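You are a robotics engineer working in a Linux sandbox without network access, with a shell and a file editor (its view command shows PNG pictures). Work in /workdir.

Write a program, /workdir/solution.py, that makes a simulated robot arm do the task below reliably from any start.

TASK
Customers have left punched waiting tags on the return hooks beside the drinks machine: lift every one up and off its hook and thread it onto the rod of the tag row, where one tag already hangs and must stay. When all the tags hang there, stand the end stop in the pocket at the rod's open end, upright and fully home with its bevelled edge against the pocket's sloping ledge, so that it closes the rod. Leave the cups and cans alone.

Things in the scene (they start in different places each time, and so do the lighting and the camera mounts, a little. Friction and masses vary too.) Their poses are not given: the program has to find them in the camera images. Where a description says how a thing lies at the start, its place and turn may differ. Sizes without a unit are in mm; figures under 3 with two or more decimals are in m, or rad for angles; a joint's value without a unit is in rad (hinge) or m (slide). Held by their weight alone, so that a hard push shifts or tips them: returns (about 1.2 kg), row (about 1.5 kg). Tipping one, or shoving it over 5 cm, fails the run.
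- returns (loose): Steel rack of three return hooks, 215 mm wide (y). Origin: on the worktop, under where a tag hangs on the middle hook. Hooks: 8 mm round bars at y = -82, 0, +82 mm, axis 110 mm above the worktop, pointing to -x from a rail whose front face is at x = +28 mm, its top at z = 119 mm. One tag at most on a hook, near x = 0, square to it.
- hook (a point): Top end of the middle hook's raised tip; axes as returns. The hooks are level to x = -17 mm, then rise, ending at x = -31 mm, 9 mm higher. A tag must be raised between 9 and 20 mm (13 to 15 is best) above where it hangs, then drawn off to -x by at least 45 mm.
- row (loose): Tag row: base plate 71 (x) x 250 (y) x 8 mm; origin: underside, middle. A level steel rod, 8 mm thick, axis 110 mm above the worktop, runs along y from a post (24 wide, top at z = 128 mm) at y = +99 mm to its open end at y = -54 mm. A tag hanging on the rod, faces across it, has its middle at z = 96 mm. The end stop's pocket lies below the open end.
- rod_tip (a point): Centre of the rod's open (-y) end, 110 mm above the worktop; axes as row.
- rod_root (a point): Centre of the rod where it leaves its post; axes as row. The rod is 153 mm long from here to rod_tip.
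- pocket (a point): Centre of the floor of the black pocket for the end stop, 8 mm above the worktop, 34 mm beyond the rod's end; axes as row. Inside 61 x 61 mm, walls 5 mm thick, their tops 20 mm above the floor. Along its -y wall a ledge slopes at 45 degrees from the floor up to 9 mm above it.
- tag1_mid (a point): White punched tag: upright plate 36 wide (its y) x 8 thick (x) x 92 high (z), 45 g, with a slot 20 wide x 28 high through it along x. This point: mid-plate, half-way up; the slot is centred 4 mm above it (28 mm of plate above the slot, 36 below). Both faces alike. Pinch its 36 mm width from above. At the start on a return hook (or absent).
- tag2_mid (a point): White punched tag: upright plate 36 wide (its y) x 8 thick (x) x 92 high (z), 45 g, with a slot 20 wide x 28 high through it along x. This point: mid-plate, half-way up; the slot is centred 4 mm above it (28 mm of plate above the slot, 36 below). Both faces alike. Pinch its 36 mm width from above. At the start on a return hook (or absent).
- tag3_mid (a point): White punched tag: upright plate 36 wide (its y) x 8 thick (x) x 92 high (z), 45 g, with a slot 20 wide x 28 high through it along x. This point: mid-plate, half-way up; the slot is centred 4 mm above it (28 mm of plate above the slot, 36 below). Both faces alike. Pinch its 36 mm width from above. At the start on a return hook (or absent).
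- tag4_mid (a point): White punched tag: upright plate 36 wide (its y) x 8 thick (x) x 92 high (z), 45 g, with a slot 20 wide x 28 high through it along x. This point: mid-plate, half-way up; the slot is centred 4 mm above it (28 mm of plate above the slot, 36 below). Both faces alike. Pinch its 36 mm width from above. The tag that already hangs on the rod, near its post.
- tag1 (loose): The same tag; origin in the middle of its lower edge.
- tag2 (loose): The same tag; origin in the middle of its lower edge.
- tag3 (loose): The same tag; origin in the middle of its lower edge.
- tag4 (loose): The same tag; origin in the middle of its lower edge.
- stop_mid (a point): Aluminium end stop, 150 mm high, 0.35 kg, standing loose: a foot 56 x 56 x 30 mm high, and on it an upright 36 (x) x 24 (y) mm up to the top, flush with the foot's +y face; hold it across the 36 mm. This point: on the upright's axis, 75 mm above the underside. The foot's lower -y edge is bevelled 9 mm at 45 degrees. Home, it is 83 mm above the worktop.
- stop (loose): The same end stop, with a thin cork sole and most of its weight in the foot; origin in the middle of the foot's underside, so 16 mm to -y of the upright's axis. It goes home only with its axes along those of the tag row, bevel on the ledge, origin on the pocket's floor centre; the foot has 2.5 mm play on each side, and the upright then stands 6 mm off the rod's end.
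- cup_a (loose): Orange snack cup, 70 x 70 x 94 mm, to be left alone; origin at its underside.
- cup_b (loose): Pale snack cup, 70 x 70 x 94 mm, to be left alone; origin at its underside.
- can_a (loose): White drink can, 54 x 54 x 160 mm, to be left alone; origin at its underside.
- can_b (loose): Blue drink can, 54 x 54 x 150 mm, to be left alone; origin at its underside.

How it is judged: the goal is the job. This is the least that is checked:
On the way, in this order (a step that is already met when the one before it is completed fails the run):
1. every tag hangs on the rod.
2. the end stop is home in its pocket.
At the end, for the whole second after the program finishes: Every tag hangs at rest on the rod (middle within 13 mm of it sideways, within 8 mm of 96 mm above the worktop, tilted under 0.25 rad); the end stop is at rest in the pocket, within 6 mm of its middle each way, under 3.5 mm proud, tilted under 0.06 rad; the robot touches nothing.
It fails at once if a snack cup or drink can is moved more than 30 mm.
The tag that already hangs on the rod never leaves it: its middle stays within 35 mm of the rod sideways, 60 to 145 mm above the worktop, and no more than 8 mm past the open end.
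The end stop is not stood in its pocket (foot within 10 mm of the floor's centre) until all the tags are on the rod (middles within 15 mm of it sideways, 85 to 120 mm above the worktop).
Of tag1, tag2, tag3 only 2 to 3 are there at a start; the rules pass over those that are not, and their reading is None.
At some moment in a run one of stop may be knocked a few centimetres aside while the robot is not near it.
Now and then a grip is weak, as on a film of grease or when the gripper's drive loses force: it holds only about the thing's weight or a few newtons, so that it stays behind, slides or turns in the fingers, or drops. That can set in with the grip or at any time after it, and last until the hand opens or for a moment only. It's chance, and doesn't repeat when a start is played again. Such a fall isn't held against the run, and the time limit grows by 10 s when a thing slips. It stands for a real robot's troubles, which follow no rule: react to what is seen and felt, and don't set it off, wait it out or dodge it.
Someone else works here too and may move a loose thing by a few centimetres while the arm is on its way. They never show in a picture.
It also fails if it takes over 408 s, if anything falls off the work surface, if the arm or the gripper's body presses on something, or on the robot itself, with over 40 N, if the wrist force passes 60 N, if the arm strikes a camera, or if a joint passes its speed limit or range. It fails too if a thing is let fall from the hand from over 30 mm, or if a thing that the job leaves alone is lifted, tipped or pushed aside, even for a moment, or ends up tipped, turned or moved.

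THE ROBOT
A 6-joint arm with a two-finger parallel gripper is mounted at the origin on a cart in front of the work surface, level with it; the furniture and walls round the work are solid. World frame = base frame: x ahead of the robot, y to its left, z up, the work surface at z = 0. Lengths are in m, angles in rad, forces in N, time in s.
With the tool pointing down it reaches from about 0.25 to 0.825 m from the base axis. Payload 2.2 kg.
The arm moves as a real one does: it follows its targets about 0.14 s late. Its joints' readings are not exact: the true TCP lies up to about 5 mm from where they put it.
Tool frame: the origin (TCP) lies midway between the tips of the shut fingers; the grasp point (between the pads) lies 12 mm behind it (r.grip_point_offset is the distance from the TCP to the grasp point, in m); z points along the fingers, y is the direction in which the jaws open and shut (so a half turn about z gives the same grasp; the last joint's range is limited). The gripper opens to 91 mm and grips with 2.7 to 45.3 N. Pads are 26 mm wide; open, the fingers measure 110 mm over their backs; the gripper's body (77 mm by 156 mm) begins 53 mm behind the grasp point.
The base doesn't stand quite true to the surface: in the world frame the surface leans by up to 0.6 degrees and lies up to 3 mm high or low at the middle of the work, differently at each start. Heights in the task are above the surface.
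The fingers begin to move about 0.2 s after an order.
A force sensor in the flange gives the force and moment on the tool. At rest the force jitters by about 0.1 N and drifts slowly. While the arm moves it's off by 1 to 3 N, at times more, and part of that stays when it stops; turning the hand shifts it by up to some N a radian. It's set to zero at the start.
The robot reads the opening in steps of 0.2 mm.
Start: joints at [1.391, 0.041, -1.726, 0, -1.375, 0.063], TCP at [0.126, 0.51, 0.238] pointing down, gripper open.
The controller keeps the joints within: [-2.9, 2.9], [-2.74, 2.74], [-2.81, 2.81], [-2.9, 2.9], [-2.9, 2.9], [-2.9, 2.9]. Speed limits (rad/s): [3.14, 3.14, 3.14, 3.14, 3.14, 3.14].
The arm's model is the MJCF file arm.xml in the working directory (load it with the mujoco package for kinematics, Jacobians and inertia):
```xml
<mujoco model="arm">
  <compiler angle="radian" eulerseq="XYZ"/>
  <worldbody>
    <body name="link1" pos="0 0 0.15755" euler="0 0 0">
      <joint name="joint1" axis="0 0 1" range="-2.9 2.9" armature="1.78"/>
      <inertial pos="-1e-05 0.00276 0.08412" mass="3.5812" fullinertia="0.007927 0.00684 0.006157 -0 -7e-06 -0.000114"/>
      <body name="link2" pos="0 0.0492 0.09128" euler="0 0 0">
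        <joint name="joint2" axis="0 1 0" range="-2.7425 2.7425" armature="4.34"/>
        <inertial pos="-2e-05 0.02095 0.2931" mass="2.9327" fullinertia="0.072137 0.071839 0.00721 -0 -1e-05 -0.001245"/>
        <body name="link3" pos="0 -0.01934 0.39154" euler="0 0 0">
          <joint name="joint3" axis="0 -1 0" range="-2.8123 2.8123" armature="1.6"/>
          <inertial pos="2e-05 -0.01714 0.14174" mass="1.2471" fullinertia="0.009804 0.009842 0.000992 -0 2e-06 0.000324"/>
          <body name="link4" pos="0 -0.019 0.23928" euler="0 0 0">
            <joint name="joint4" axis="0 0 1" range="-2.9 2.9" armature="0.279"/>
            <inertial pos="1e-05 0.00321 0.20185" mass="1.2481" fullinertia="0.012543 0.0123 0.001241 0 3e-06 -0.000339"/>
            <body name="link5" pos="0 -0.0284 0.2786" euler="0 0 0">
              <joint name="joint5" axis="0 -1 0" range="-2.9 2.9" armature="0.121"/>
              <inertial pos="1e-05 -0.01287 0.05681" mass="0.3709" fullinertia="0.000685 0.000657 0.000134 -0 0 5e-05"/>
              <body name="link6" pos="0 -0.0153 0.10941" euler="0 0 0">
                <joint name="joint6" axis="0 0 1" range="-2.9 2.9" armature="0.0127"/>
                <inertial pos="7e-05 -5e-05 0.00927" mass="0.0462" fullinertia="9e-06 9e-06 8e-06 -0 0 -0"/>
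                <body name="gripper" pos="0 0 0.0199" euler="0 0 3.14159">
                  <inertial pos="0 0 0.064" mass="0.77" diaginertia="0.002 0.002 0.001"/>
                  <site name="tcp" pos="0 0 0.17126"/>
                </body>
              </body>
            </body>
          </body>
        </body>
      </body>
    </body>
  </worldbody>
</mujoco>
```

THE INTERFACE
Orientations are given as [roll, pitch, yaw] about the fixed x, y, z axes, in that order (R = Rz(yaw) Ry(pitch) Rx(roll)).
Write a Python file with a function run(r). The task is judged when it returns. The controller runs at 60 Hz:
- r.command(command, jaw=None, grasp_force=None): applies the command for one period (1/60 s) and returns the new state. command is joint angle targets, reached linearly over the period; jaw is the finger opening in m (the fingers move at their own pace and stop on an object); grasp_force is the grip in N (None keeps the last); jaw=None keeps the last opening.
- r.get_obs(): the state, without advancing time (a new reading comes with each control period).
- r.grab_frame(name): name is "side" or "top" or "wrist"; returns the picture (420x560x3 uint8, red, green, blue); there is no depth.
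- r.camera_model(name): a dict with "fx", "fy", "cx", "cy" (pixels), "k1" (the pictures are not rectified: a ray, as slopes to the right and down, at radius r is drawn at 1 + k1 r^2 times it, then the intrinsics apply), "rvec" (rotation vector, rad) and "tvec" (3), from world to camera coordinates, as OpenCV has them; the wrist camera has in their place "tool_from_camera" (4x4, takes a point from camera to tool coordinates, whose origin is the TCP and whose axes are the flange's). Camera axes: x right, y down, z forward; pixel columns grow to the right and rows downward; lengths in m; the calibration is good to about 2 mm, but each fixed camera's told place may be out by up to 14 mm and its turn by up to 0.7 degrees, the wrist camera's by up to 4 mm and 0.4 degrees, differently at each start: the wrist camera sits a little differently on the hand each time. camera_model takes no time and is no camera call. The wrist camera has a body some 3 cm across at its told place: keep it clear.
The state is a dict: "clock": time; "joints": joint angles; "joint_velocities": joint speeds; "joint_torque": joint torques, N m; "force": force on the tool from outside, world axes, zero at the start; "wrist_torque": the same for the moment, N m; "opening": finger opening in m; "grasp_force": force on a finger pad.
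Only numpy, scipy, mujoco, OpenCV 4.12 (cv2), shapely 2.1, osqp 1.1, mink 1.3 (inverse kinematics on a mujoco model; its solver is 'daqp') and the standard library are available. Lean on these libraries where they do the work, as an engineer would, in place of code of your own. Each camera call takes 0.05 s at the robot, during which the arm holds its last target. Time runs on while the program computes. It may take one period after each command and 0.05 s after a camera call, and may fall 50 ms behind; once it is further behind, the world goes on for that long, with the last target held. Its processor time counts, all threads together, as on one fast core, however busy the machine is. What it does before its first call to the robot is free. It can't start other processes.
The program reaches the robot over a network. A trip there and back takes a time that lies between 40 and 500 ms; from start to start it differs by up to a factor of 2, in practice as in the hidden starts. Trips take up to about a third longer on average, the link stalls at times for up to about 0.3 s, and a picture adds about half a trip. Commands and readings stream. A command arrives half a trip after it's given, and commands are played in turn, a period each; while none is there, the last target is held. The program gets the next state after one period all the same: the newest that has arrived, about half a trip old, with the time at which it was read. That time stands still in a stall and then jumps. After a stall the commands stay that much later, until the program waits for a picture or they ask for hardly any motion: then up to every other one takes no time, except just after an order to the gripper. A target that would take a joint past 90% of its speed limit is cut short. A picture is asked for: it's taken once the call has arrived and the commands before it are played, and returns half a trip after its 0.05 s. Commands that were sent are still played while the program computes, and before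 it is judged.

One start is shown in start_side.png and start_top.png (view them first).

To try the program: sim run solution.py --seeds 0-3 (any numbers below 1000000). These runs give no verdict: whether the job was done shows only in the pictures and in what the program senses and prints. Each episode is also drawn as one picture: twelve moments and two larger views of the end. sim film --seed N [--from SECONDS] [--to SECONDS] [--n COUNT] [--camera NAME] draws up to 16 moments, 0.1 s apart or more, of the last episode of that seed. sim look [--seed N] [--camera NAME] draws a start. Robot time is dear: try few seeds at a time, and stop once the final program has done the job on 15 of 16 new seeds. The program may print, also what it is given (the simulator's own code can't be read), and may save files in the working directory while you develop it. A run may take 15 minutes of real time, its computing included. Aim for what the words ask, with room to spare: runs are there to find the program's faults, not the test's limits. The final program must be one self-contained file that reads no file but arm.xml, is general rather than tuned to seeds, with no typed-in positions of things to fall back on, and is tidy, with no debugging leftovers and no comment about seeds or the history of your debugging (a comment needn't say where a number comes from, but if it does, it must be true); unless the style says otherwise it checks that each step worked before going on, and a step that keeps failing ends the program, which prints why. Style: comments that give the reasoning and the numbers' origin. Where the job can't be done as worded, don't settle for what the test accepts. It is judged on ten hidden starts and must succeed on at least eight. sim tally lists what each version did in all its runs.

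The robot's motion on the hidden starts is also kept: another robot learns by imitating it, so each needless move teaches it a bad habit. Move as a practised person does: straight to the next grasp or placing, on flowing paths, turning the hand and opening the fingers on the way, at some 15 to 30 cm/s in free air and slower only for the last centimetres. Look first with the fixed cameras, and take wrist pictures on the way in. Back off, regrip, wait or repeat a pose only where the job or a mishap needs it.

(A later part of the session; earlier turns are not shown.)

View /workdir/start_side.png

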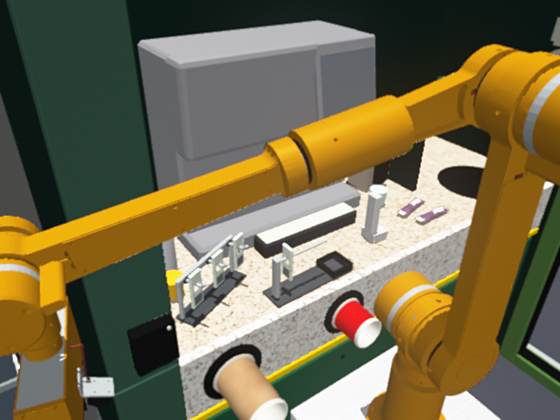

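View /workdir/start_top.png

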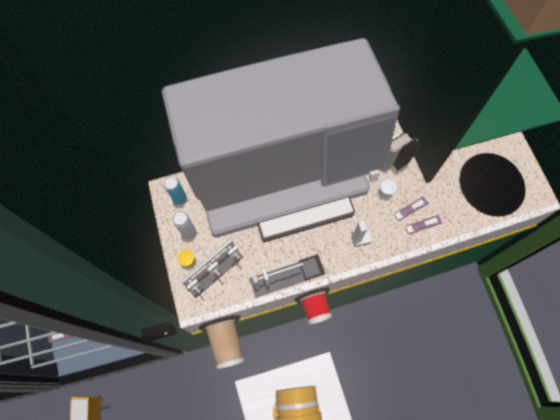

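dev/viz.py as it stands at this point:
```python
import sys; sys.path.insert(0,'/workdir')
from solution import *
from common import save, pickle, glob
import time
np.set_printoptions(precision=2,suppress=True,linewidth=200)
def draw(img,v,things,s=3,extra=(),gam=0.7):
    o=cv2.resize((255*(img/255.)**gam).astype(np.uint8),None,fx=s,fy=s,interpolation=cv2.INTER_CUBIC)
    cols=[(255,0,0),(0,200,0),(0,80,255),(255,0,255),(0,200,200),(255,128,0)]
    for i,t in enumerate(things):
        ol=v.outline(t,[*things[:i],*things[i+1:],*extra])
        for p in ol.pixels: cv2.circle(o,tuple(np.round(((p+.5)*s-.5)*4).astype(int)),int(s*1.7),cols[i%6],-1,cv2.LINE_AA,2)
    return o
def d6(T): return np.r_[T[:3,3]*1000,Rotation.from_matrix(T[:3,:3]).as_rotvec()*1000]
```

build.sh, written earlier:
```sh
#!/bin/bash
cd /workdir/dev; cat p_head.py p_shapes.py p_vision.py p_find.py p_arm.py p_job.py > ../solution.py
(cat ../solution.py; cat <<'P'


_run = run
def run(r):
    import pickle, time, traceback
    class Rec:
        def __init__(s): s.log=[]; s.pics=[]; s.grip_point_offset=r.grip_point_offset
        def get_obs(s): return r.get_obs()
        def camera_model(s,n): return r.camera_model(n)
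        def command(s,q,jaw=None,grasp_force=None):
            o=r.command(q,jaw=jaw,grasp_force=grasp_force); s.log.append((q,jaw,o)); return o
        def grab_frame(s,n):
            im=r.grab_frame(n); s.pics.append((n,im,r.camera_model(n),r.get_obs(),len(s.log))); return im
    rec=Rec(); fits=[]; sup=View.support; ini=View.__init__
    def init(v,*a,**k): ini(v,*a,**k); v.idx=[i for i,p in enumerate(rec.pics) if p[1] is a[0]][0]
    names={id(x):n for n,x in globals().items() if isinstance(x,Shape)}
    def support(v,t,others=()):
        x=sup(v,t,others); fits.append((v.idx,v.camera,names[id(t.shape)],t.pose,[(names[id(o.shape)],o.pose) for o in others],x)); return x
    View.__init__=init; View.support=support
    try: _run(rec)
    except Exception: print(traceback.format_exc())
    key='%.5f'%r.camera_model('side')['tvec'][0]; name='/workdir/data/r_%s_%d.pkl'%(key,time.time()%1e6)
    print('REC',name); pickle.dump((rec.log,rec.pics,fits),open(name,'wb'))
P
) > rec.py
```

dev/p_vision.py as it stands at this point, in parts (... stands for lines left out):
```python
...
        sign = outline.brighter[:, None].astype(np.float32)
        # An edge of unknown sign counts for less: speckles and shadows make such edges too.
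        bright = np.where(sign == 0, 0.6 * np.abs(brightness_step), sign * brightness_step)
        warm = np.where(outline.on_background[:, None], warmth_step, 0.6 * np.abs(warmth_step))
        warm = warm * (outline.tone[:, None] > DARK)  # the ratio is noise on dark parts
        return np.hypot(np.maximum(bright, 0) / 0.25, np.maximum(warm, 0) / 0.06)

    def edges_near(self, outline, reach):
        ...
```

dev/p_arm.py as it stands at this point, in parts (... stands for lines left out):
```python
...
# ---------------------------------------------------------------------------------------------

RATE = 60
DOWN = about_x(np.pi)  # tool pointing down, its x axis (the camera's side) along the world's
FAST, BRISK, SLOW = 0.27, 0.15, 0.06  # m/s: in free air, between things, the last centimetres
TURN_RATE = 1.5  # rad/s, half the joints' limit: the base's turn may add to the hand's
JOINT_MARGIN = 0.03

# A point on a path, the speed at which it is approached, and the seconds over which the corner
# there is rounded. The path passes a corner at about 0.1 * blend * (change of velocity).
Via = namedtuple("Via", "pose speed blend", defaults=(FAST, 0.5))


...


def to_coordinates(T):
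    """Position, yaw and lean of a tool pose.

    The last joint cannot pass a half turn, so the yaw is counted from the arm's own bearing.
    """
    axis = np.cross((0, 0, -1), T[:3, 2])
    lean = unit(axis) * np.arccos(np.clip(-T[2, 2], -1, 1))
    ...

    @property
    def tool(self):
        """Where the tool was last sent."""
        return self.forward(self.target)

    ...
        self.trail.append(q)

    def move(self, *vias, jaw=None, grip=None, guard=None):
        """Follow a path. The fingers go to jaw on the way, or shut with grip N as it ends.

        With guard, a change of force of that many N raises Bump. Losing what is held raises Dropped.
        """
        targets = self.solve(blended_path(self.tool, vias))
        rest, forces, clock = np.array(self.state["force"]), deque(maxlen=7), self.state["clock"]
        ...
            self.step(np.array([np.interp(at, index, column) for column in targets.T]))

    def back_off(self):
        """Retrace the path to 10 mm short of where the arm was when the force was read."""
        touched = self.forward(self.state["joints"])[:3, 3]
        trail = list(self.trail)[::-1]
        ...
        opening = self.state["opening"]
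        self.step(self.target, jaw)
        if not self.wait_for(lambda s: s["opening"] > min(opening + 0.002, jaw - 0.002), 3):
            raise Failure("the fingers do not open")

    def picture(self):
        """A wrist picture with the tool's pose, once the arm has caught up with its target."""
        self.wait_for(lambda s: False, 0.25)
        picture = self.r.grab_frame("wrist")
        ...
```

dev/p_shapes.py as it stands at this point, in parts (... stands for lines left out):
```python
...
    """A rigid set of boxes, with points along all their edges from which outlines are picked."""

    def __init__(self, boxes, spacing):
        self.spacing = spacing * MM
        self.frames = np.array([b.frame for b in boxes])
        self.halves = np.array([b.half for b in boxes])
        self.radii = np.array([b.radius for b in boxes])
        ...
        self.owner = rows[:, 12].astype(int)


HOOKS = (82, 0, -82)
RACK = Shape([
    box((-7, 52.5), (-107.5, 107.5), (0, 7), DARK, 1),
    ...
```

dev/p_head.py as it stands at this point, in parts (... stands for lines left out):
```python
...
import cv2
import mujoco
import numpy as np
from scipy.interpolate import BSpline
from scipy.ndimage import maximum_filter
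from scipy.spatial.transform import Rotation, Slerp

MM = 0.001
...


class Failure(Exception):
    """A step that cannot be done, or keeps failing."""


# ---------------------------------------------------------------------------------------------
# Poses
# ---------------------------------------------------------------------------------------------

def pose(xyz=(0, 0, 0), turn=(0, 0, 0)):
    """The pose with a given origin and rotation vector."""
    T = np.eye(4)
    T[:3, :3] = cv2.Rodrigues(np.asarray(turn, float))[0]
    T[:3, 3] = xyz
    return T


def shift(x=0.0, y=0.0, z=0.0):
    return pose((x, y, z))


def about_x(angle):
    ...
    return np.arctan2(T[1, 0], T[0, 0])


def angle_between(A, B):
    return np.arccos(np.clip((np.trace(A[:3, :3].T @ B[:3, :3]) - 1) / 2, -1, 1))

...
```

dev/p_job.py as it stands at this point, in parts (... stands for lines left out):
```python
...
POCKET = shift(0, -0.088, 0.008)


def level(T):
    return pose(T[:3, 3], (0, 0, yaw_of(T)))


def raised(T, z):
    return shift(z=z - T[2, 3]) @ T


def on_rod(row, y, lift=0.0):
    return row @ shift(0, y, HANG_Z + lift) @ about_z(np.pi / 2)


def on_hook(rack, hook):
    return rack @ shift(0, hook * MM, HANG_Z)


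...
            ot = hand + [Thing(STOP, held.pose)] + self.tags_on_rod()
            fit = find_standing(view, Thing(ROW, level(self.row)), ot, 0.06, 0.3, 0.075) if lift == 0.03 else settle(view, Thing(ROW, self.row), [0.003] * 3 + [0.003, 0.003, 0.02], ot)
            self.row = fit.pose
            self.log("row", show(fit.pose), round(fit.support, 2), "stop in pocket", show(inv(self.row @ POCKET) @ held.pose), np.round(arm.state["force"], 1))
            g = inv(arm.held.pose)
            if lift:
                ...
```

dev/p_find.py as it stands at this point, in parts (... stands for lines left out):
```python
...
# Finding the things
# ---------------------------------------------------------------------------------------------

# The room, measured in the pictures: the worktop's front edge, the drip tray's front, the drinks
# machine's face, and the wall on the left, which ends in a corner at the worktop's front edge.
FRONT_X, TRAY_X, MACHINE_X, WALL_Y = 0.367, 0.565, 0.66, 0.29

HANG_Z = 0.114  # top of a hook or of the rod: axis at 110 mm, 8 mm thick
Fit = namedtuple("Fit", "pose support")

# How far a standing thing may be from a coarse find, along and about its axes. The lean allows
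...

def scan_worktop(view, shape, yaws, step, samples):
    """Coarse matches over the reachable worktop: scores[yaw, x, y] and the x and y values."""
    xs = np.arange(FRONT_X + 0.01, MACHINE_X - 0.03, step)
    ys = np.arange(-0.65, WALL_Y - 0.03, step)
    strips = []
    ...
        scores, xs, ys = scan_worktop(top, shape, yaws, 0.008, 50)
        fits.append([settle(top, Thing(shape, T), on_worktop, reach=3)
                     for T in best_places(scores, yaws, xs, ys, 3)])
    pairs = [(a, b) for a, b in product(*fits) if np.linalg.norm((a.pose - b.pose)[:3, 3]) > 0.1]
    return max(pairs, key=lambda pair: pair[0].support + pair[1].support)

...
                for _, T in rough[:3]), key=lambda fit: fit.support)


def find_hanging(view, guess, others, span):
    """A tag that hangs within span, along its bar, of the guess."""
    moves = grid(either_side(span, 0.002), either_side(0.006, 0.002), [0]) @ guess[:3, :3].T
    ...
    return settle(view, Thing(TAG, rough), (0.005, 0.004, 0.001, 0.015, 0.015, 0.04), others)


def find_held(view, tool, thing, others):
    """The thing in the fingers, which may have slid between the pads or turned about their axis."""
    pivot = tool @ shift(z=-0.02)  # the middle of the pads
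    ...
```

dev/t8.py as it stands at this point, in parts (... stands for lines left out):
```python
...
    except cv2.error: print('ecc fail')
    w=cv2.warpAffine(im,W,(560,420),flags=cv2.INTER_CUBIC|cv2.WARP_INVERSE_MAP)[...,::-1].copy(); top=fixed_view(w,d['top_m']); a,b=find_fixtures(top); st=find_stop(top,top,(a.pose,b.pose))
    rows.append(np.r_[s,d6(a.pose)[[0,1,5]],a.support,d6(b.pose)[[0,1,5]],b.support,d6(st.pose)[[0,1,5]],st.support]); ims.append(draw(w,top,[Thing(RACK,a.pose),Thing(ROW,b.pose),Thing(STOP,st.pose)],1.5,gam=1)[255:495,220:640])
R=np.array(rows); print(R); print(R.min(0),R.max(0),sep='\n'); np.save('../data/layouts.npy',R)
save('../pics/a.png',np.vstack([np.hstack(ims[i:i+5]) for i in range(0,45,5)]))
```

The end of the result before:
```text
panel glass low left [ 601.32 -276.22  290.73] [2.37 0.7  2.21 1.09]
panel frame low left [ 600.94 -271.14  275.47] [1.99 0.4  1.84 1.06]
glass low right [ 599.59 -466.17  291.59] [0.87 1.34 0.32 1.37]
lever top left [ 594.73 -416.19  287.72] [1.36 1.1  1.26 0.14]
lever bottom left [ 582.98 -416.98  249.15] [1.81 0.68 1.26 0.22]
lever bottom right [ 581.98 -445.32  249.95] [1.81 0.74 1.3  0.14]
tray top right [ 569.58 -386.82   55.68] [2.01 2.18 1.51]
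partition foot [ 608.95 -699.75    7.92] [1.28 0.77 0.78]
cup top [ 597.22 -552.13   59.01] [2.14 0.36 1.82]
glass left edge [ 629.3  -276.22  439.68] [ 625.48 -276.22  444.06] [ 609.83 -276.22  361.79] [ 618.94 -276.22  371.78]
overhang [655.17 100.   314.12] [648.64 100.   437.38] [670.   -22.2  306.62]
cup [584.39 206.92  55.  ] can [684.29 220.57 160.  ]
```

```bash
cd /workdir/dev; python -c "import mujoco;print(mujoco.__version__)"; python - <<'E'
s=open('p_vision.py').read()
s=s.replace('''        warm = np.where(outline.on_background[:, None], warmth_step, 0.6 * np.abs(warmth_step))
''','''        warm = np.maximum(outline.on_background[:, None] * warmth_step, 0.6 * np.abs(warmth_step))
''').replace("np.maximum(warm, 0) / 0.06","warm / 0.06")
open('p_vision.py','w').write(s)
E
cat > p_arm.py <<'E'
# ---------------------------------------------------------------------------------------------
# Paths and clearance
# ---------------------------------------------------------------------------------------------

RATE = 60
DOWN = about_x(np.pi)  # tool pointing down, its x axis (the camera's side) along the world's
FAST, BRISK, GENTLE, SLOW = 0.27, 0.2, 0.12, 0.05  # m/s, from free air to the last centimetre
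TURN_RATE = 1.7  # rad/s: the base's turn may add to the hand's, and the joints' limit is 3.14
ROOMY = 0.008  # clearance wanted: the 5 mm by which the TCP may be off, and 3 for the survey

# A point on a path, the speed at which it is approached, and the seconds over which the corner
# there is rounded. The path passes a corner at about 0.1 * blend * (change of velocity).
Via = namedtuple("Via", "pose speed blend", defaults=(FAST, 0.5))

# The fixed furniture, in mm, triangulated from wrist pictures.
WORKTOP = box((1000 * FRONT_X, 900), (-1100, 300), (-300, 0), DARK)
FURNITURE = [
    box((1000 * FRONT_X, 900), (1000 * WALL_Y, 900), (-300, 900), DARK),  # wall
    box((607, 900), (-715, -695), (0, 900), DARK),  # partition on the right
    box((563, 640), (-395, -62), (0, 56), DARK),  # drip tray
    box((630, 900), (-475, 105), (0, 60), DARK),  # the machine's plinth
    box((645, 900), (-475, 105), (290, 520), DARK),  # its overhang
    Box(pose((0.647, -0.372, 0.387), (0, 0.15, 0)), np.array([30, 104, 118]) * MM, 0, DARK),  # panel
    box((581, 605), (-447, -414), (247, 290), DARK),  # the lever under the panel
]

# The hand in tool axes, in mm: body, the bracket on its back, camera, neck. The task gives the
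# overall 77 x 156 and where the body begins; the rest is from side pictures.
HAND = [
    box((-22, 22), (-78, 78), (-150, -64), DARK),
    box((-57, -22), (-25, 25), (-105, -58), DARK),
    box((58, 96), (-14, 24), (-171, -133), DARK),
    box((-25, 25), (-25, 25), (-270, -150), DARK),
]


def to_coordinates(T):
    """Position, yaw and lean of a tool pose.

    The last joint cannot pass a half turn, so the yaw is counted from the arm's own bearing.
    """
    axis = np.array([T[1, 2], -T[0, 2], 0])
    lean = unit(axis) * np.arccos(np.clip(-T[2, 2], -1, 1))
    bearing = np.arctan2(T[1, 3], T[0, 3])
    yaw = bearing + yaw_of(about_z(-bearing) @ pose(turn=-lean) @ T)
    return np.array([*T[:3, 3], yaw, *lean[:2]])


def to_pose(c):
    return pose(c[:3], (c[4], c[5], 0)) @ about_z(c[3]) @ DOWN


def between(A, B, share):
    return to_pose((1 - share) * to_coordinates(A) + share * to_coordinates(B))


def blended_path(start, vias, rate=RATE):
    """Tool poses at the given rate: straight legs whose changes of velocity are all eased."""
    points = np.array([to_coordinates(T) for T in (start, *(via.pose for via in vias))])
    legs = np.diff(points, axis=0)
    durations = np.max([np.linalg.norm(legs[:, :3], axis=1) / [via.speed for via in vias],
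                        np.linalg.norm(legs[:, 3:] * (1, 2, 2), axis=1) / TURN_RATE,
                        np.full(len(legs), 0.02)], axis=0)
    changes = np.diff(legs / durations[:, None], axis=0, prepend=0, append=0)
    # Starting and stopping take longer the faster the leg: about 1 m/s^2 at the peak.
    first, last = (np.clip(np.linalg.norm(changes[i] * (1, 1, 1, 0.15, 0.2, 0.2)) / 0.6, 0.2, 0.5)
                   for i in (0, -1))
    blends = np.array([first, *(via.blend for via in vias[:-1]), last])
    corners = np.r_[0, np.cumsum(durations)]
    times = np.arange((corners - blends / 2).min(), (corners + blends / 2).max() + 1 / rate, 1 / rate)
    u = (times[1:, None] - corners) / blends + 0.5
    eased = np.clip(u, 0, 1)
    ramps = blends * (eased ** 3 - eased ** 4 / 2 + np.maximum(u - 1, 0))
    return [to_pose(c) for c in points[0] + ramps @ changes]


def quaternion(T):
    quat = np.zeros(4)
    mujoco.mju_mat2Quat(quat, T[:3, :3].flatten())
    return quat


class Kinematics:
    """The arm's MuJoCo model, with the hand, the furniture and the things added for clearance."""

    def __init__(self):
        spec = mujoco.MjSpec.from_file("arm.xml")
        arm_part, finger_part = 1, 2  # contact bits

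        def add(body, boxes, **contact):
            for b in boxes:
                body.add_geom(type=mujoco.mjtGeom.mjGEOM_BOX, pos=b.frame[:3, 3], size=b.half,
                              quat=quaternion(b.frame), margin=ROOMY, mass=0, **contact)

        def add_link(name, end, radius, **contact):
            spec.body(name).add_geom(type=mujoco.mjtGeom.mjGEOM_CAPSULE, fromto=[0, 0, 0, *end],
                                     size=[radius, 0, 0], margin=ROOMY, **contact)

        moving, standing = dict(contype=arm_part, conaffinity=0), dict(contype=0, conaffinity=3)
        tool = spec.body("gripper").add_body(pos=spec.site("tcp").pos)
        add(tool, HAND, **moving)
        for name in ("left", "right"):
            add(tool.add_body(name=name), [box((-13.5, 13.5), (-5, 5), (-64, 0), DARK)],
                contype=finger_part, conaffinity=0)
        add_link("link4", spec.body("link5").pos, 0.05, **moving)
        add_link("link5", (0, -0.02, 0), 0.05, **moving)
        add_link("link1", (0, 0, 0.09), 0.09, **standing)
        add_link("link2", (0, 0.02, 0.25), 0.06, **standing)
        add(spec.worldbody, FURNITURE, **standing)
        add(spec.worldbody, [WORKTOP], contype=0, conaffinity=arm_part)  # fingers may come close
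        self.slots = [RACK, ROW, STOP] + [TAG] * 4
        for shape in self.slots:
            add(spec.worldbody.add_body(mocap=True), shape.boxes, **standing)
        self.model = spec.compile()
        self.data = mujoco.MjData(self.model)
        self.is_thing = self.model.body_mocapid[self.model.geom_bodyid] >= 0

    def forward(self, q):
        self.data.qpos[:] = q
        mujoco.mj_kinematics(self.model, self.data)
        T = np.eye(4)
        T[:3, :3], T[:3, 3] = self.data.site_xmat[0].reshape(3, 3), self.data.site_xpos[0]
        return T

    def inverse(self, T, q=None):
        """Joints for a tool pose, by Newton steps from q or else from the elbow-up posture.

        None if the pose is out of reach or takes a joint to the end of its range.
        """
        if q is None:
            bearing = np.arctan2(T[1, 3], T[0, 3])
            q = np.array([bearing, 0.1, -1.9, 0, -1.2, bearing - to_coordinates(T)[3]])
        J = np.zeros((6, 6))
        for _ in range(20):
            now = self.forward(q)
            error = np.concatenate([T[:3, 3] - now[:3, 3],
                                    cv2.Rodrigues(T[:3, :3] @ now[:3, :3].T)[0].ravel()])
            mujoco.mj_comPos(self.model, self.data)
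            mujoco.mj_jacSite(self.model, self.data, J[:3], J[3:], 0)
            step = np.linalg.solve(J, error)
            size = np.abs(step).max()
            q = q + step * min(1, 0.5 / (size + 1e-9))
            if size < 0.003:  # what remains after such a step is of the order of its square
                return q if (np.abs(q) < self.model.jnt_range[:, 1] - 0.04).all() else None
        return None

    def clearance(self, poses, opening, things, q=None):
        """The least gap, up to ROOMY, between arm and surroundings over a run of tool poses."""
        for name, side in (("left", 1), ("right", -1)):
            self.model.body(name).pos[1] = side * (opening / 2 + 0.005)
        self.data.mocap_pos[:] = (0, 0, -5)
        free = list(self.slots)
        for shape, T in things:
            slot = free.index(shape)
            free[slot] = None
            self.data.mocap_pos[slot], self.data.mocap_quat[slot] = T[:3, 3], quaternion(T)
        least = ROOMY
        for T in poses:
            q = self.inverse(T, q)
            if q is None:
                return -1.0
            self.forward(q)
            mujoco.mj_collision(self.model, self.data)
            if self.data.ncon:
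                # The things are measured from the hand itself, so they need 4 mm less allowance.
                contacts = self.data.contact
                least = min(least, (contacts.dist + 0.004 * self.is_thing[contacts.geom].any(1)).min())
        return least


def roomiest(options, clearance, what):
    """The first option with all the clearance wanted, or else the one that has most."""
    best, most = None, 0.001
    for option in options:
        gap = clearance(option)
        if gap >= ROOMY:
            return option
        if gap > most:
            best, most = option, gap + 0.001  # a later option must gain a millimetre to win
    if best is None:
        raise NoRoom(f"no room to {what}")
    return best


# ---------------------------------------------------------------------------------------------
# Driving the arm
# ---------------------------------------------------------------------------------------------

class Arm:
    def __init__(self, r, kinematics):
        self.r, self.kinematics = r, kinematics
        self.state = r.get_obs()
        self.target = np.array(self.state["joints"])
        self.jaw = self.state["opening"]
        self.held = None  # the thing in the fingers, its pose in tool axes
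        self.trail = deque([self.target], maxlen=3 * RATE)

    @property
    def tool(self):
        """Where the tool was last sent."""
        return self.kinematics.forward(self.target)

    def step(self, q, jaw=None, force=None):
        self.state = self.r.command(q, jaw=jaw, grasp_force=force)
        self.target = q
        self.trail.append(q)
        if jaw is not None:
            self.jaw = jaw or WIDTH

    def move(self, *vias, jaw=None, grip=None, guard=None):
        """Follow a path. The fingers go to jaw on the way, or shut with grip N as it ends.

        With guard, a change of force of that many N raises Bump. Losing what is held raises Dropped.
        """
        targets = [self.target]
        for T in blended_path(self.tool, vias):
            targets.append(self.kinematics.inverse(T, targets[-1]))
            if targets[-1] is None:
                raise NoRoom("a path leaves the arm's reach")
        targets = np.array(targets)
        haste = np.abs(np.diff(targets, axis=0)).max() * RATE / 2.5  # 80% of the speed limit
        targets = resample(targets, np.linspace(0, len(targets) - 1, int(len(targets) * max(1, haste))))[1:]

        rest, forces, clock = np.array(self.state["force"]), deque(maxlen=7), self.state["clock"]
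        for i, q in enumerate(targets):
            # The fingers start 0.2 s after an order, so the order goes out before the path ends.
            if grip and i == max(0, len(targets) - 8):
                self.step(q, 0.0, grip)
            else:
                self.step(q, jaw if i == 0 else None)
            if self.state["clock"] > clock:
                clock = self.state["clock"]
                forces.append(self.state["force"] - rest)
            # A median, because a stall of the link jerks the arm and rings the sensor briefly.
            if guard and len(forces) == 7 and np.linalg.norm(np.median(forces, axis=0)) > guard:
                self.back_off()
                raise Bump("the hand met something in its way")
            if self.held and self.state["opening"] < 0.02:
                for q in resample(targets[i:], np.cumsum(np.linspace(1, 0, 15))):  # slow to a halt
                    self.step(q)
                self.check_held()

    def check_held(self):
        if self.held and self.state["opening"] < 0.02:
            self.held = None
            raise Dropped("the fingers lost what they held")

    def back_off(self):
        """Retrace the path to 10 mm short of where the arm was when the force was read."""
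        trail = [self.kinematics.forward(q) for q in reversed(self.trail)]
        touched = self.kinematics.forward(self.state["joints"])
        gaps = np.array([np.linalg.norm((T - touched)[:3, 3]) for T in trail])
        gaps[:gaps.argmin()] = 0
        clear = np.flatnonzero(gaps > 0.01)
        self.move(Via(trail[clear[0] if len(clear) else -1], GENTLE))

    def wait(self, seconds, until=lambda state: False):
        for _ in range(round(seconds * RATE)):
            if until(self.state):
                return True
            self.step(self.target)
        return False

    def has_gripped(self):
        """Wait for the closing fingers and say whether they stopped on a tag's or the stop's width."""
        self.wait(2, lambda s: s["opening"] < WIDTH - 0.004
                  or (s["opening"] < WIDTH + 0.002 and s["grasp_force"] > 0.1))
        return abs(self.state["opening"] - WIDTH) < 0.004

    def release(self, jaw):
        self.held = None
        opening = self.state["opening"]
        self.step(self.target, jaw)
        if not self.wait(3, lambda s: s["opening"] > min(opening + 0.001, jaw - 0.002)):
            raise Failure("the fingers do not open")

    def picture(self):
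        """A wrist picture with the tool's pose, once the arm has caught up with its target."""
        self.wait(0.25)  # the arm lags like two stages of 0.07 s: this leaves about half a mm
        picture = self.r.grab_frame("wrist")
        self.state = self.r.get_obs()
        self.check_held()
        return picture, self.kinematics.forward(self.state["joints"])


def resample(targets, positions):
    index = np.arange(len(targets))
    return np.column_stack([np.interp(positions, index, column) for column in targets.T])


E
python - <<'E'
s=open('p_shapes.py').read()
s=s.replace("        self.spacing = spacing * MM\n","        self.boxes, self.spacing = boxes, spacing * MM\n")
s=s.replace("HOOKS = (82, 0, -82)","HOOKS = (-82, 0, 82)\nWIDTH = 0.036  # of a tag, and of the stop's upright, where the fingers pinch them")
open('p_shapes.py','w').write(s)
s=open('p_head.py').read()
s=s.replace('''    """A step that cannot be done, or keeps failing."""
''','''    """A step that cannot be done, or keeps failing."""


class NoRoom(Failure):
    """No way of making a move keeps clear of the surroundings and within the joints' ranges."""


class Mishap(Exception):
    """A step went wrong in a way that another try may put right."""


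class Bump(Mishap):
    """The hand met something on a path that should have been free."""


class Dropped(Mishap):
    """What the fingers held is no longer between them."""
''').replace("from scipy.interpolate import BSpline\n","").replace("Rotation, Slerp","Rotation")
s=s.replace('''def angle_between(A, B):''','''def level(T):
    """The same place and heading, with no lean."""
    return pose(T[:3, 3], (0, 0, yaw_of(T)))


def at_height(T, z):
    return shift(z=z - T[2, 3]) @ T


def distance(A, B):
    return np.linalg.norm(A[:3, 3] - B[:3, 3])


def angle_between(A, B):''')
open('p_head.py','w').write(s)
s=open('p_find.py').read()
s=s.replace('''FRONT_X, TRAY_X, MACHINE_X, WALL_Y = 0.367, 0.565, 0.66, 0.29''','''FRONT_X, BACK_X, WALL_Y = 0.367, 0.63, 0.29''').replace("MACHINE_X - 0.03","BACK_X").replace('''the worktop's front edge, the drip tray's front, the drinks
# machine's face, and the wall on the left, which ends in a corner at the worktop's front edge.''','''the worktop's front edge, the foot of the drinks machine,
# and the wall on the left, which ends in a corner at the worktop's front edge.''').replace("np.linalg.norm((a.pose - b.pose)[:3, 3]) > 0.1]","distance(a.pose, b.pose) > 0.1]")
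s=s.replace('''HANG_Z = 0.114  # top of a hook or of the rod: axis at 110 mm, 8 mm thick
''','''BAR_Z, BAR_RADIUS = 0.110, 0.004  # of the hooks and of the rod
''')
a=s.index('def find_hanging'); b=s.index('def find_held')
s=s[:a]+'''def hanging(bar_frame, tilt=0.0):
    """A tag at rest on a bar that runs along x.

    One that hangs off centre tilts until its centre of mass, 18.5 mm under the top of the slot,
    is below the bar; the slot leaves it 6 mm either way.
    """
    aside = np.clip(-0.0185 * np.tan(tilt), -0.006, 0.006)
    return bar_frame @ about_x(tilt) @ shift(0, aside, BAR_RADIUS)


def find_hanging(view, bar_frame, others, span):
    """A tag that hangs on a bar, within span along it of the frame's origin."""
    moves = either_side(span, 0.002)[:, None] * bar_frame[:3, 0]
    rough = []
    for tilt in either_side(0.33, 0.055):
        T = hanging(bar_frame, tilt)
        scores = view.scan(Thing(TAG, T), moves, 2, others)
        rough.append((scores.max(), pose(moves[scores.argmax()]) @ T))
    T = max(rough, key=lambda entry: entry[0])[1]
    return settle(view, Thing(TAG, T), (0.004, 0.002, 0.001, 0.03, 0.015, 0.04), others)


'''+s[b:]
open('p_find.py','w').write(s)
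E
cat > p_job.py <<'E'
# ---------------------------------------------------------------------------------------------
# The job
# ---------------------------------------------------------------------------------------------

TAG_JAW, STOP_JAW = 0.058, 0.066  # 11 and 15 mm to spare on each side
TAG_FORCE, STOP_FORCE = 15, 25  # N: ample for 45 g and 350 g, and they slip before the wrist's 60 N
GUARD = 7  # N: twice the force sensor's error on the move
TRAVEL_Z = 0.19  # fingertips 3 cm over the highest thing, the stop in its pocket
CARRY_Z = 0.158  # underside of what is carried: 16 mm over the tops of the hanging tags
POCKET = shift(0, -0.088, 0.008)  # in the row's frame: 34 mm beyond the rod's end at y = -54 mm
ENTRY_Y = -0.078  # a tag comes down here, its face 20 mm short of the rod's end
# Tags go 23 mm apart, so the fingers miss the one before. The first leaves the camera, 92 mm
# ahead of the fingers, over the row's own plate and so off the wall; the last is 22 mm from the end.
FIRST_Y, PITCH_Y, LAST_Y = 0.018, 0.023, -0.032
SLOT_MIDDLE = 0.014  # below the top of the slot
ASKEW = 0.17  # a tag tilted more than this is hung again; 0.25 no longer counts as hanging
TRIES = 4

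# A way of picking something up: the pose to look from, the vias down to the grasp, the fingers'
# opening, the thing's pose in tool axes once gripped, and the vias that take it away.
Pick = namedtuple("Pick", "hover approach jaw held away")


def backed(tool, by):
    """The tool drawn back along its fingers."""
    return tool @ shift(z=-by)


def lowest(thing):
    """Height of the lowest corner of a thing."""
    shape, T = thing
    frames = T @ shape.frames
    return (frames[:, 2, 3] - (np.abs(frames[:, 2, :3]) * shape.halves).sum(1)).min()


def show(T):
    return np.array2string(np.r_[T[:3, 3], cv2.Rodrigues(T[:3, :3])[0].ravel()] * 1000, precision=1, suppress_small=True)


class Job:
    def __init__(self, r):
        self.kinematics = Kinematics()
        self.arm = Arm(r, self.kinematics)
        self.r = r
        top, side = self.fixed_views()
        self.wrist = r.camera_model("wrist")
        self.mount = calibrate_wrist(r.grab_frame("wrist"), self.wrist, self.arm.state["opening"])

        rack, row = find_fixtures(top)
        stop = find_stop(top, side, (rack.pose, row.pose))
        for name, fit in (("rack", rack), ("row", row), ("end stop", stop)):
            if fit.support < 0.35:
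                raise Failure(f"the top camera does not show the {name}")
        self.rack, self.row, self.stop = rack.pose, row.pose, stop.pose
        self.top_error = None  # how far the top camera misplaces things, once that is known

        # At most one hook is empty. The least convincing one waits for the wrist camera's word.
        moves = grid(either_side(0.009, 0.003), either_side(0.003, 0.003), [0])
        scores = {hook: top.scan(Thing(TAG, hanging(self.hook_frame(hook))), moves, 1,
                                 [Thing(RACK, self.rack)]).max() for hook in HOOKS}
        self.waiting = {hook: hanging(inv(self.rack) @ self.hook_frame(hook))
                        for hook in sorted(scores, key=scores.get)[1:]}  # in the rack's frame
        # In the row's frame. The tag near the post is placed properly by the first look.
        self.hung = [hanging(inv(self.row) @ self.rod_frame(0.072))]

        # The vias that lead out of where the hand now is: at first, round the wall's corner.
        corner = pose((FRONT_X - 0.11, WALL_Y - 0.11, TRAVEL_Z + 0.03), (0, 0, 0.4)) @ DOWN
        self.way_out = [Via(corner, FAST, 1.2)]

    def log(self, *a):
        print("%.1f" % self.arm.state["clock"], *a)

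    # --- Where things are -------------------------------------------------------------------

    def hook_frame(self, hook, x=0.0):
        return self.rack @ shift(x, hook * MM, BAR_Z)

    def rod_frame(self, y):
        """On the rod's axis, x towards the post."""
        return self.row @ shift(0, y, BAR_Z) @ about_z(np.pi / 2)

    def rack_things(self, without=None):
        return [Thing(RACK, self.rack), *(Thing(TAG, self.rack @ T)
                                          for hook, T in self.waiting.items() if hook != without)]

    def row_things(self):
        return [Thing(ROW, self.row), *(Thing(TAG, self.row @ T) for T in self.hung)]

    # --- Looking ----------------------------------------------------------------------------

    def fixed_views(self):
        return [fixed_view(self.r.grab_frame(name), self.r.camera_model(name))
                for name in ("top", "side")]

    def look(self, near=()):
        """A wrist view and what the hand hides in it. Also measures how the held thing sits."""
        arm = self.arm
        picture, tool = arm.picture()
        view = View(picture, self.wrist, tool @ self.mount, last_row=350)  # the body fills the rest
        hand = fingers(tool, arm.state["opening"])
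        if arm.held:
            fit = find_held(view, tool, Thing(arm.held.shape, tool @ arm.held.pose), [*hand, *near])
            self.log("  held", show(inv(arm.held.pose) @ inv(tool) @ fit.pose), round(fit.support, 2), round(arm.state["grasp_force"], 1), round(arm.state["opening"], 4), np.round(arm.state["force"], 1))
            if fit.support > 0.4:
                arm.held = Thing(arm.held.shape, inv(tool) @ fit.pose)
            hand.append(Thing(arm.held.shape, tool @ arm.held.pose))
        return view, hand

    def sight(self, view, name, thing, others):
        """The pose of the rack or the row, which somebody may have moved by some centimetres."""
        near = settle(view, thing, STANDING, others)
        if near.support > 0.7:
            self.log(name, show(near.pose), round(near.support, 2))
            return near.pose
        rough = Thing(thing.shape, level(thing.pose))
        fit = max(near, find_standing(view, rough, others, 0.08, 0.4, 0.08), key=lambda f: f.support)
        self.log(name, "searched", show(fit.pose), round(fit.support, 2), round(near.support, 2))
        if fit.support < 0.4:
            raise Mishap(f"the wrist camera does not show the {name}")
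        return fit.pose

    def see_rack(self, view, hand):
        """Update the rack's pose and which of the hooks in view hold a tag."""
        before = self.rack
        self.rack = self.sight(view, "rack", Thing(RACK, before), hand + self.rack_things()[1:])
        if self.top_error is None:
            self.top_error = pose(self.rack[:3, 3] - before[:3, 3])
            self.row, self.stop = self.top_error @ self.row, self.top_error @ self.stop
        others = [*hand, Thing(RACK, self.rack)]
        for hook in HOOKS:
            frame = self.hook_frame(hook)
            if abs((inv(frame) @ view.camera)[1, 3]) < 0.14:  # this hook or the next to it
                fit = find_hanging(view, frame, others, 0.02)
                self.log("  hook", hook, show(inv(hanging(frame)) @ fit.pose), round(fit.support, 2))
                self.waiting.pop(hook, None)
                if fit.support > 0.42:
                    self.waiting[hook] = inv(self.rack) @ fit.pose

    def see_row(self, view, hand):
        self.row = self.sight(view, "row", Thing(ROW, self.row), hand + self.row_things()[1:])

    def see_hung(self, view, hand):
        """Update the hanging tags that are in view; returns the fit of each."""
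        fits = []
        for i, T in enumerate(self.hung):
            others = self.row_things()
            del others[i + 1]
            fits.append(find_hanging(view, self.rod_frame(T[1, 3]), hand + others, 0.01))
            self.log("  hung", i, show(inv(hanging(self.rod_frame(0))) @ fits[-1].pose), round(fits[-1].support, 2))
            if fits[-1].support > 0.5:
                self.hung[i] = inv(self.row) @ fits[-1].pose
        return fits

    # --- Getting about ----------------------------------------------------------------------

    def gap(self, poses, opening=WIDTH, things=()):
        return self.kinematics.clearance(poses, opening, things)

    def travel(self, goal, jaw=None):
        """Leave by the way out and go to the goal in one sweep, bowed if the room asks for it."""
        arm, way_out = self.arm, self.way_out
        start = way_out[-1].pose if way_out else arm.tool

        def bowed(by):
            middle = [between(start, goal, share) for share in (0.2, 0.8) if by]
            # Back from the machine, and on the left also from the wall.
            return [*way_out, *(Via(shift(-by * (T[1, 3] < 0.1), -by * (T[1, 3] > 0.1)) @ T, FAST, 0.7)
                                for T in middle), Via(goal)]

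        vias = roomiest(map(bowed, (0, 0.025, 0.05, 0.09)),
                        lambda vias: self.kinematics.clearance(
                            blended_path(arm.tool, vias, 12), jaw or arm.jaw, (), arm.target),
                        "travel")
        if len(vias) > len(way_out) + 1:
            self.log("bowed")
        self.way_out = []
        arm.move(*vias, jaw=jaw)

    def rise(self, by):
        """The way out for an open hand: back along the fingers, then up to travelling height."""
        clear = backed(self.arm.tool, by)
        self.way_out = [Via(clear, BRISK, 0.3), Via(at_height(clear, max(TRAVEL_Z, clear[2, 3])), BRISK, 0.4)]

    def pick(self, pick, shape, force):
        """Go down to a grasp and close on it. Leaves the way out set, with or without the thing."""
        arm = self.arm
        try:
            arm.move(*pick.approach, jaw=pick.jaw, grip=force, guard=GUARD)
            if not arm.has_gripped():
                raise Mishap("the fingers closed on nothing")
        except Mishap:
            arm.release(pick.jaw)
            self.way_out = [Via(pick.approach[0].pose, GENTLE, 0.3)]
            raise
        arm.held = Thing(shape, pick.held)
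        self.way_out = pick.away

    # --- Tags -------------------------------------------------------------------------------

    def plan_unhooking(self, hook):
        """How to take a tag off its hook: from straight above, unless the hand must lean.

        Next to the wall the hand's 156 mm body has no room, so it comes in rolled about the hook,
        and the tag turns with the closing fingers. Under the machine's panel it leans back.
        """
        tag = self.rack @ self.waiting[hook]
        x, y = (inv(self.hook_frame(hook)) @ tag)[:2, 3]

        def option(roll, lean):
            depth = 0.008 if roll < 0.25 else -0.004  # of the fingertips, below the top of the slot
            grip = about_y(-lean) @ shift(z=-depth) @ DOWN
            grasp = self.hook_frame(hook, x) @ about_x(roll) @ shift(0, y, BAR_RADIUS) @ grip
            # The slot is centred half-way up the hook's 9 mm rise: a lift of 14.5 mm.
            lifted, drawn = (self.hook_frame(hook, along) @ shift(z=0.0045) @ about_x(roll)
                             @ shift(z=SLOT_MIDDLE) @ grip for along in (x, min(x, 0) - 0.048))
            up = shift(0, -0.08 * roll, CARRY_Z - lowest(Thing(TAG, drawn @ inv(grip)))) @ drawn
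            return Pick(backed(grasp, depth + 0.08),
                        [Via(backed(grasp, depth + 0.042), BRISK, 0.3), Via(grasp, GENTLE)],
                        TAG_JAW + 0.036 * roll, inv(grip),
                        [Via(lifted, SLOW, 0.25), Via(drawn, GENTLE, 0.25), Via(up, BRISK, 0.45)])

        things = self.rack_things(without=hook)
        angles = sorted(product(np.arange(8) / 10, (0, 0.15, 0.3, -0.15)), key=lambda a: np.abs(a).sum())
        return roomiest((option(*a) for a in angles), lambda p: self.pick_gap(p, things), "unhook a tag")

    def pick_gap(self, pick, things):
        return min(self.gap([pick.hover, *(via.pose for via in pick.approach)], pick.jaw, things),
                   self.gap([via.pose for via in pick.away], WIDTH, things))

    def unhook(self, hook):
        """Take the tag from a hook, if the look from above bears out that it is there."""
        plan = self.plan_unhooking(hook)
        self.travel(plan.hover, plan.jaw)
        self.see_rack(*self.look())
        if hook in self.waiting:
            plan = self.plan_unhooking(hook)
            self.log("grasp", show(plan.approach[-1].pose @ DOWN))
            self.pick(plan, TAG, TAG_FORCE)
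            del self.waiting[hook]

    def plan_threading(self, y):
        """The pose to look from, over the rod's end, and the vias from there along the rod to y.

        If the machine's panel is in the way the hand leans back from it, the tag turned about the rod.
        """
        grip = inv(self.arm.held.pose)

        def option(roll):
            entry, end = (self.rod_frame(along) @ about_x(turn) @ shift(z=SLOT_MIDDLE)
                          for along, turn in ((ENTRY_Y, roll), (y, 0)))
            over = shift(-0.1 * abs(roll), 0, CARRY_Z - lowest(Thing(TAG, entry))) @ entry
            return over @ grip, [Via(entry @ grip, BRISK, 0.35), Via(end @ grip, GENTLE)]

        def gap(option):
            over, (entry, end) = option
            return self.gap([over, between(over, entry.pose, 0.6), entry.pose, end.pose], WIDTH,
                            [Thing(ROW, self.row), *self.rack_things()])

        return roomiest(map(option, (0, -0.1, -0.2, -0.3)), gap, "thread a tag")

    def thread(self):
        """Carry the held tag to the rod, slide it on and hang it."""
        arm = self.arm
        y = np.clip(min(T[1, 3] for T in self.hung) - PITCH_Y, LAST_Y, FIRST_Y)
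        self.travel(self.plan_threading(y)[0])
        view, hand = self.look()
        self.see_row(view, hand)
        self.see_hung(view, hand)
        entry, end = self.plan_threading(y)[1]
        arm.move(entry, end, guard=GUARD)
        self.hang(y)

    def hang(self, y):
        """Check that the rod is through the held tag, then centre the tag and set it down.

        A tag let go 2 mm off centre can swing, slide into a corner of its slot and stay askew.
        """
        arm = self.arm
        view, hand = self.look(self.row_things())
        self.see_row(view, hand)
        tag = hand[-1].pose
        rod = inv(tag) @ self.rod_frame(y)
        self.log("  rod in tag", show(rod))
        aside, down = (rod[:3, 3] - rod[:3, 0] * rod[0, 3] / rod[0, 0])[1:]
        if not (abs(aside) < 0.009 and -0.027 < down < 0.002):
            raise Mishap("the rod is not through the tag's slot")
        rest = hanging(self.rod_frame(y))
        arm.move(Via(rest @ inv(arm.held.pose), SLOW))
        arm.release(TAG_JAW)
        self.hung.append(inv(self.row) @ rest)
        self.rise(0.045)

    def check_row(self):
        self.arm.move(*self.way_out)
        self.way_out = []
        view, hand = self.look()
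        self.see_row(view, hand)
        self.see_hung(view, hand)

    # --- The end stop -----------------------------------------------------------------------

    def plan_stop(self):
        """How to take hold of the stop so that the same grip also suits the pocket."""
        home = self.row @ POCKET
        things = [*self.rack_things(), Thing(ROW, self.row)]

        def option(tip, lean, side):
            grip = shift(0, 0.016, 0.12) @ about_z(side * np.pi / 2) @ about_y(lean) @ shift(z=-0.015) @ DOWN
            # Only if nothing else has room: the closing fingers tip it onto an edge of its foot.
            edge = shift(x=0.028 * np.sign(tip))
            grasp = self.stop @ edge @ about_y(tip) @ inv(edge) @ grip
            up = shift(z=CARRY_Z - 0.015 - self.stop[2, 3]) @ grasp
            return Pick(backed(grasp, 0.095), [Via(backed(grasp, 0.06), BRISK, 0.3), Via(grasp, GENTLE)],
                        0.088 if tip else STOP_JAW, inv(grip), [Via(up, BRISK, 0.5)])

        def effort(angles):
            tip, lean, side = angles
            plan = option(0, 0, side)
            here, there, end = (to_coordinates(T)[3] for T in (self.arm.tool, plan.hover, home @ inv(plan.held)))
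            return abs(there - here) + abs(end - there) + 10 * abs(lean) + 80 * abs(tip) + (side < 0)

        def gap(plan):
            placed = home @ inv(plan.held)
            return min(self.pick_gap(plan, things),
                       self.gap([shift(z=0.03) @ placed, placed], STOP_JAW, self.row_things()))

        angles = sorted(product((0, 0.12, -0.12), (0, 0.2, -0.2, 0.4, -0.4), (1, -1)), key=effort)
        return roomiest((option(*a) for a in angles), gap, "pick up the end stop")

    def take_stop(self):
        plan = self.plan_stop()
        self.travel(plan.hover, plan.jaw)
        view, hand = self.look()
        rough = Thing(STOP, level(self.stop))
        fit = find_standing(view, rough, hand, 0.07, 0.45, 0.15)
        if fit.support < 0.65:
            fit = find_standing(view, rough, hand, 0.1, np.pi, 0.15)
        self.log("stop", show(self.stop), show(fit.pose), round(fit.support, 2))
        if fit.support < 0.5:
            raise Mishap("the wrist camera does not show the end stop")
        self.stop = fit.pose
        plan = self.plan_stop()
        self.log("grasp", show(plan.approach[-1].pose @ DOWN))
        self.pick(plan, STOP, STOP_FORCE)

    def seat_stop(self):
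        """Carry the held stop to the pocket, line it up just over the rim and lower it home."""
        arm = self.arm

        def over_pocket(x=0.0, y=0.0, z=0.0):
            return self.row @ POCKET @ shift(x, y, z) @ inv(arm.held.pose)

        # From the open end's side the stop itself would hide the row, so the look is from beside it.
        inward = np.sign(FRONT_X + 0.1 - self.row[0, 3])
        from_post = inv(arm.held.pose)[1, 0] > 0
        offsets = (0, -0.02, -0.04, -0.06) if from_post else (0.055 * inward, -0.055, -0.08)
        self.travel(roomiest((over_pocket(x, -0.03, CARRY_Z - 0.023) for x in offsets),
                             lambda T: self.gap([T]), "bring the end stop to the row"))
        self.see_row(*self.look())
        # It passes the rod's end 20 mm off and stops 8 mm over the rim, which is 20 mm high.
        arm.move(Via(over_pocket(0, -0.014, 0.09), BRISK, 0.4), Via(over_pocket(0, -0.001, 0.028), GENTLE), guard=GUARD)
        view, hand = self.look(self.row_things())
        self.see_row(view, hand)
        self.log("  stop in pocket", show(inv(self.row @ POCKET) @ hand[-1].pose))
        arm.move(Via(over_pocket(z=0.024), 0.03, 0.2), Via(over_pocket(z=0.0005), 0.04), guard=GUARD + 2)
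        view, hand = self.look(self.row_things())
        self.see_row(view, hand)
        self.log("  stop in pocket", show(inv(self.row @ POCKET) @ hand[-1].pose))
        arm.release(STOP_JAW)
        arm.move(Via(backed(arm.tool, 0.07), BRISK))

    def run(self):
        while self.waiting:
            self.unhook(min(self.waiting))
            if self.arm.held:
                self.thread()
        self.check_row()
        self.take_stop()
        self.seat_stop()
        self.log("done")


def run(r):
    try:
        Job(r).run()
    except Failure as why:
        print("Stopped:", why)
E
./build.sh; cat > t11.py <<'E'
from rv0 import *
# planning only, over the surveyed layouts
R=np.load('../data/layouts.npy'); K=Kinematics()
class Fake: pass
for row in R:
    j=Job.__new__(Job); j.kinematics=K; j.arm=Fake(); P=lambda a:pose((a[0]/1000,a[1]/1000,0.003),(0,0,a[2]/1000))
    j.rack,j.row,j.stop=P(row[1:4]),P(row[5:8]),P(row[9:12]); j.waiting={h:hanging(inv(j.rack)@j.hook_frame(h)) for h in HOOKS}; j.hung=[hanging(inv(j.row)@j.rod_frame(.072))]; out=[]; t=time.time()
    try:
        for h,y in zip(HOOKS,(.018,-.005,-.028)):
            p=j.plan_unhooking(h); g=j.pick_gap(p,j.rack_things(h)); del j.waiting[h]; j.arm.held=Thing(TAG,p.held); c=to_coordinates(p.hover)
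            over,(e,f)=j.plan_threading(y); c2=to_coordinates(over); j.hung.append(hanging(inv(j.row)@j.rod_frame(y)))
            if abs(c[4:]).max()>.01 or abs(c2[4:]).max()>.01 or g<ROOMY: out.append('h%d lean %s gap %.0f thread %s'%(h,c[4:],g*1000,c2[4:]))
        j.arm.tool=f.pose; p=j.plan_stop(); c=to_coordinates(p.hover); out.append('stop yaw %.2f lean %s gap %.0f %s'%(c[3],c[4:],1000*j.pick_gap(p,[]),'A' if inv(p.held)[1,0]>0 else 'B'))
    except Failure as e: out.append('FAIL %s'%e)
    print(int(row[0]),'%.2f'%(time.time()-t),' | '.join(out))
E
cat > rv0.py <<'E'
from viz import *
import os,solution as S
_K=S.Kinematics
def Kinematics():
    d=os.getcwd(); os.chdir('/workdir'); k=_K(); os.chdir(d); return k
E
python - <<'E'
s=open('rv.py').read()
a=s.index('class R0'); b=s.index('def load')
open('rv.py','w').write(s[:a]+'from rv0 import Kinematics\nA=Kinematics()\n'+s[b:])
E
python t11.py
```

```text
3.10.0
100 0.01 stop yaw 0.90 lean [-0. -0.] gap 8 A
101 0.01 stop yaw -0.64 lean [-0.  0.] gap 8 B
102 0.03 h82 lean [ 0.49 -0.11] gap 8 thread [-0. -0.] | stop yaw 0.61 lean [-0. -0.] gap 8 B
103 0.01 stop yaw -0.33 lean [-0.  0.] gap 8 B
104 0.01 stop yaw -0.49 lean [-0.09 -0.18] gap 8 A
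105 0.02 h82 lean [0.29 0.07] gap 8 thread [-0. -0.] | stop yaw 1.22 lean [ 0.19 -0.07] gap 8 A
106 0.01 stop yaw 0.68 lean [-0. -0.] gap 8 B
107 0.01 h-82 lean [-0.  0.] gap 8 thread [ 0.02 -0.1 ] | h0 lean [-0.  0.] gap 8 thread [ 0.02 -0.1 ] | h82 lean [-0.  0.] gap 8 thread [ 0.02 -0.1 ] | stop yaw 0.43 lean [-0. -0.] gap 8 B
108 0.02 h82 lean [0.28 0.11] gap 8 thread [ 0. -0.] | stop yaw 0.99 lean [-0. -0.] gap 8 A
109 0.02 stop yaw -0.09 lean [-0.02 -0.2 ] gap 8 B
110 0.02 stop yaw 1.56 lean [-0.4  0. ] gap 8 B
111 0.03 h-82 lean [-0. -0.] gap 8 thread [ 0.02 -0.1 ] | h0 lean [-0. -0.] gap 8 thread [ 0.02 -0.1 ] | h82 lean [0.29 0.09] gap 8 thread [ 0.02 -0.1 ] | stop yaw 1.10 lean [-0.23 -0.02] gap 8 A
112 0.02 h82 lean [ 0.29 -0.09] gap 8 thread [-0. -0.] | stop yaw 1.91 lean [ 0. -0.] gap 8 A
113 0.01 stop yaw 1.93 lean [ 0. -0.] gap 8 A
114 0.02 stop yaw -0.94 lean [-0.  0.] gap 8 B
115 0.01 stop yaw -0.56 lean [-0.  0.] gap 8 A
116 0.01 stop yaw 0.36 lean [-0. -0.] gap 8 A
117 0.02 stop yaw -2.86 lean [0. 0.] gap 8 A
118 0.01 stop yaw 2.08 lean [ 0. -0.] gap 8 A
119 0.02 h82 lean [ 0.27 -0.12] gap 8 thread [-0. -0.] | stop yaw -0.10 lean [-0.  0.] gap 8 A
120 0.03 h82 lean [ 0.5  -0.04] gap 8 thread [-0. -0.] | stop yaw 1.07 lean [-0. -0.] gap 8 A
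121 0.03 stop yaw 1.28 lean [ 0.16 -0.17] gap 8 A
122 0.01 stop yaw 1.51 lean [-0. -0.] gap 8 B
123 0.01 stop yaw 1.50 lean [-0. -0.] gap 8 A
124 0.01 stop yaw 1.16 lean [-0. -0.] gap 8 B
125 0.01 stop yaw 0.79 lean [-0. -0.] gap 8 B
126 0.01 stop yaw -0.00 lean [-0.  0.] gap 8 A
127 0.01 h82 lean [0.1 0. ] gap 8 thread [ 0. -0.] | stop yaw 0.27 lean [-0. -0.] gap 8 B
128 0.01 stop yaw 2.17 lean [ 0. -0.] gap 8 A
129 0.01 stop yaw 0.68 lean [-0. -0.] gap 8 B
130 0.01 stop yaw 0.12 lean [-0. -0.] gap 8 A
131 0.02 h82 lean [ 0.2  -0.03] gap 8 thread [ 0. -0.] | stop yaw -0.30 lean [-0.  0.] gap 8 B
132 0.01 stop yaw 1.61 lean [ 0. -0.] gap 8 B
133 0.02 h82 lean [ 0.2  -0.04] gap 8 thread [ 0. -0.] | stop yaw 1.70 lean [ 0. -0.] gap 8 B
134 0.01 stop yaw 1.60 lean [ 0. -0.] gap 8 B
135 0.02 h82 lean [0.29 0.06] gap 8 thread [-0. -0.] | stop yaw 1.91 lean [-0.38 -0.13] gap 8 B
136 0.01 h82 lean [ 0.1  -0.03] gap 8 thread [-0. -0.] | stop yaw 0.54 lean [-0. -0.] gap 8 B
137 0.01 h82 lean [0.1  0.01] gap 8 thread [-0. -0.] | stop yaw 1.83 lean [ 0. -0.] gap 8 B
138 0.02 stop yaw 0.43 lean [ 0.17 -0.36] gap 8 A
139 0.03 h82 lean [0.48 0.14] gap 8 thread [-0. -0.] | stop yaw -0.60 lean [-0.  0.] gap 8 B
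140 0.01 h-82 lean [ 0.03 -0.15] gap 8 thread [ 0.15 -0.02] | stop yaw 0.67 lean [-0. -0.] gap 8 B
141 0.01 stop yaw -0.14 lean [-0.03 -0.2 ] gap 8 B
142 0.01 stop yaw 1.73 lean [ 0. -0.] gap 8 A
143 0.02 h82 lean [ 0.29 -0.06] gap 8 thread [-0. -0.] | stop yaw -0.43 lean [-0.  0.] gap 8 B
144 0.01 stop yaw -0.71 lean [-0.  0.] gap 8 B
145 0.01 stop yaw 0.83 lean [-0. -0.] gap 8 B
146 0.03 h82 lean [ 0.52 -0.33] gap 8 thread [0.15 0.01] | stop yaw 1.36 lean [-0.2   0.04] gap 8 A
147 0.01 stop yaw 0.33 lean [-0. -0.] gap 8 A
```

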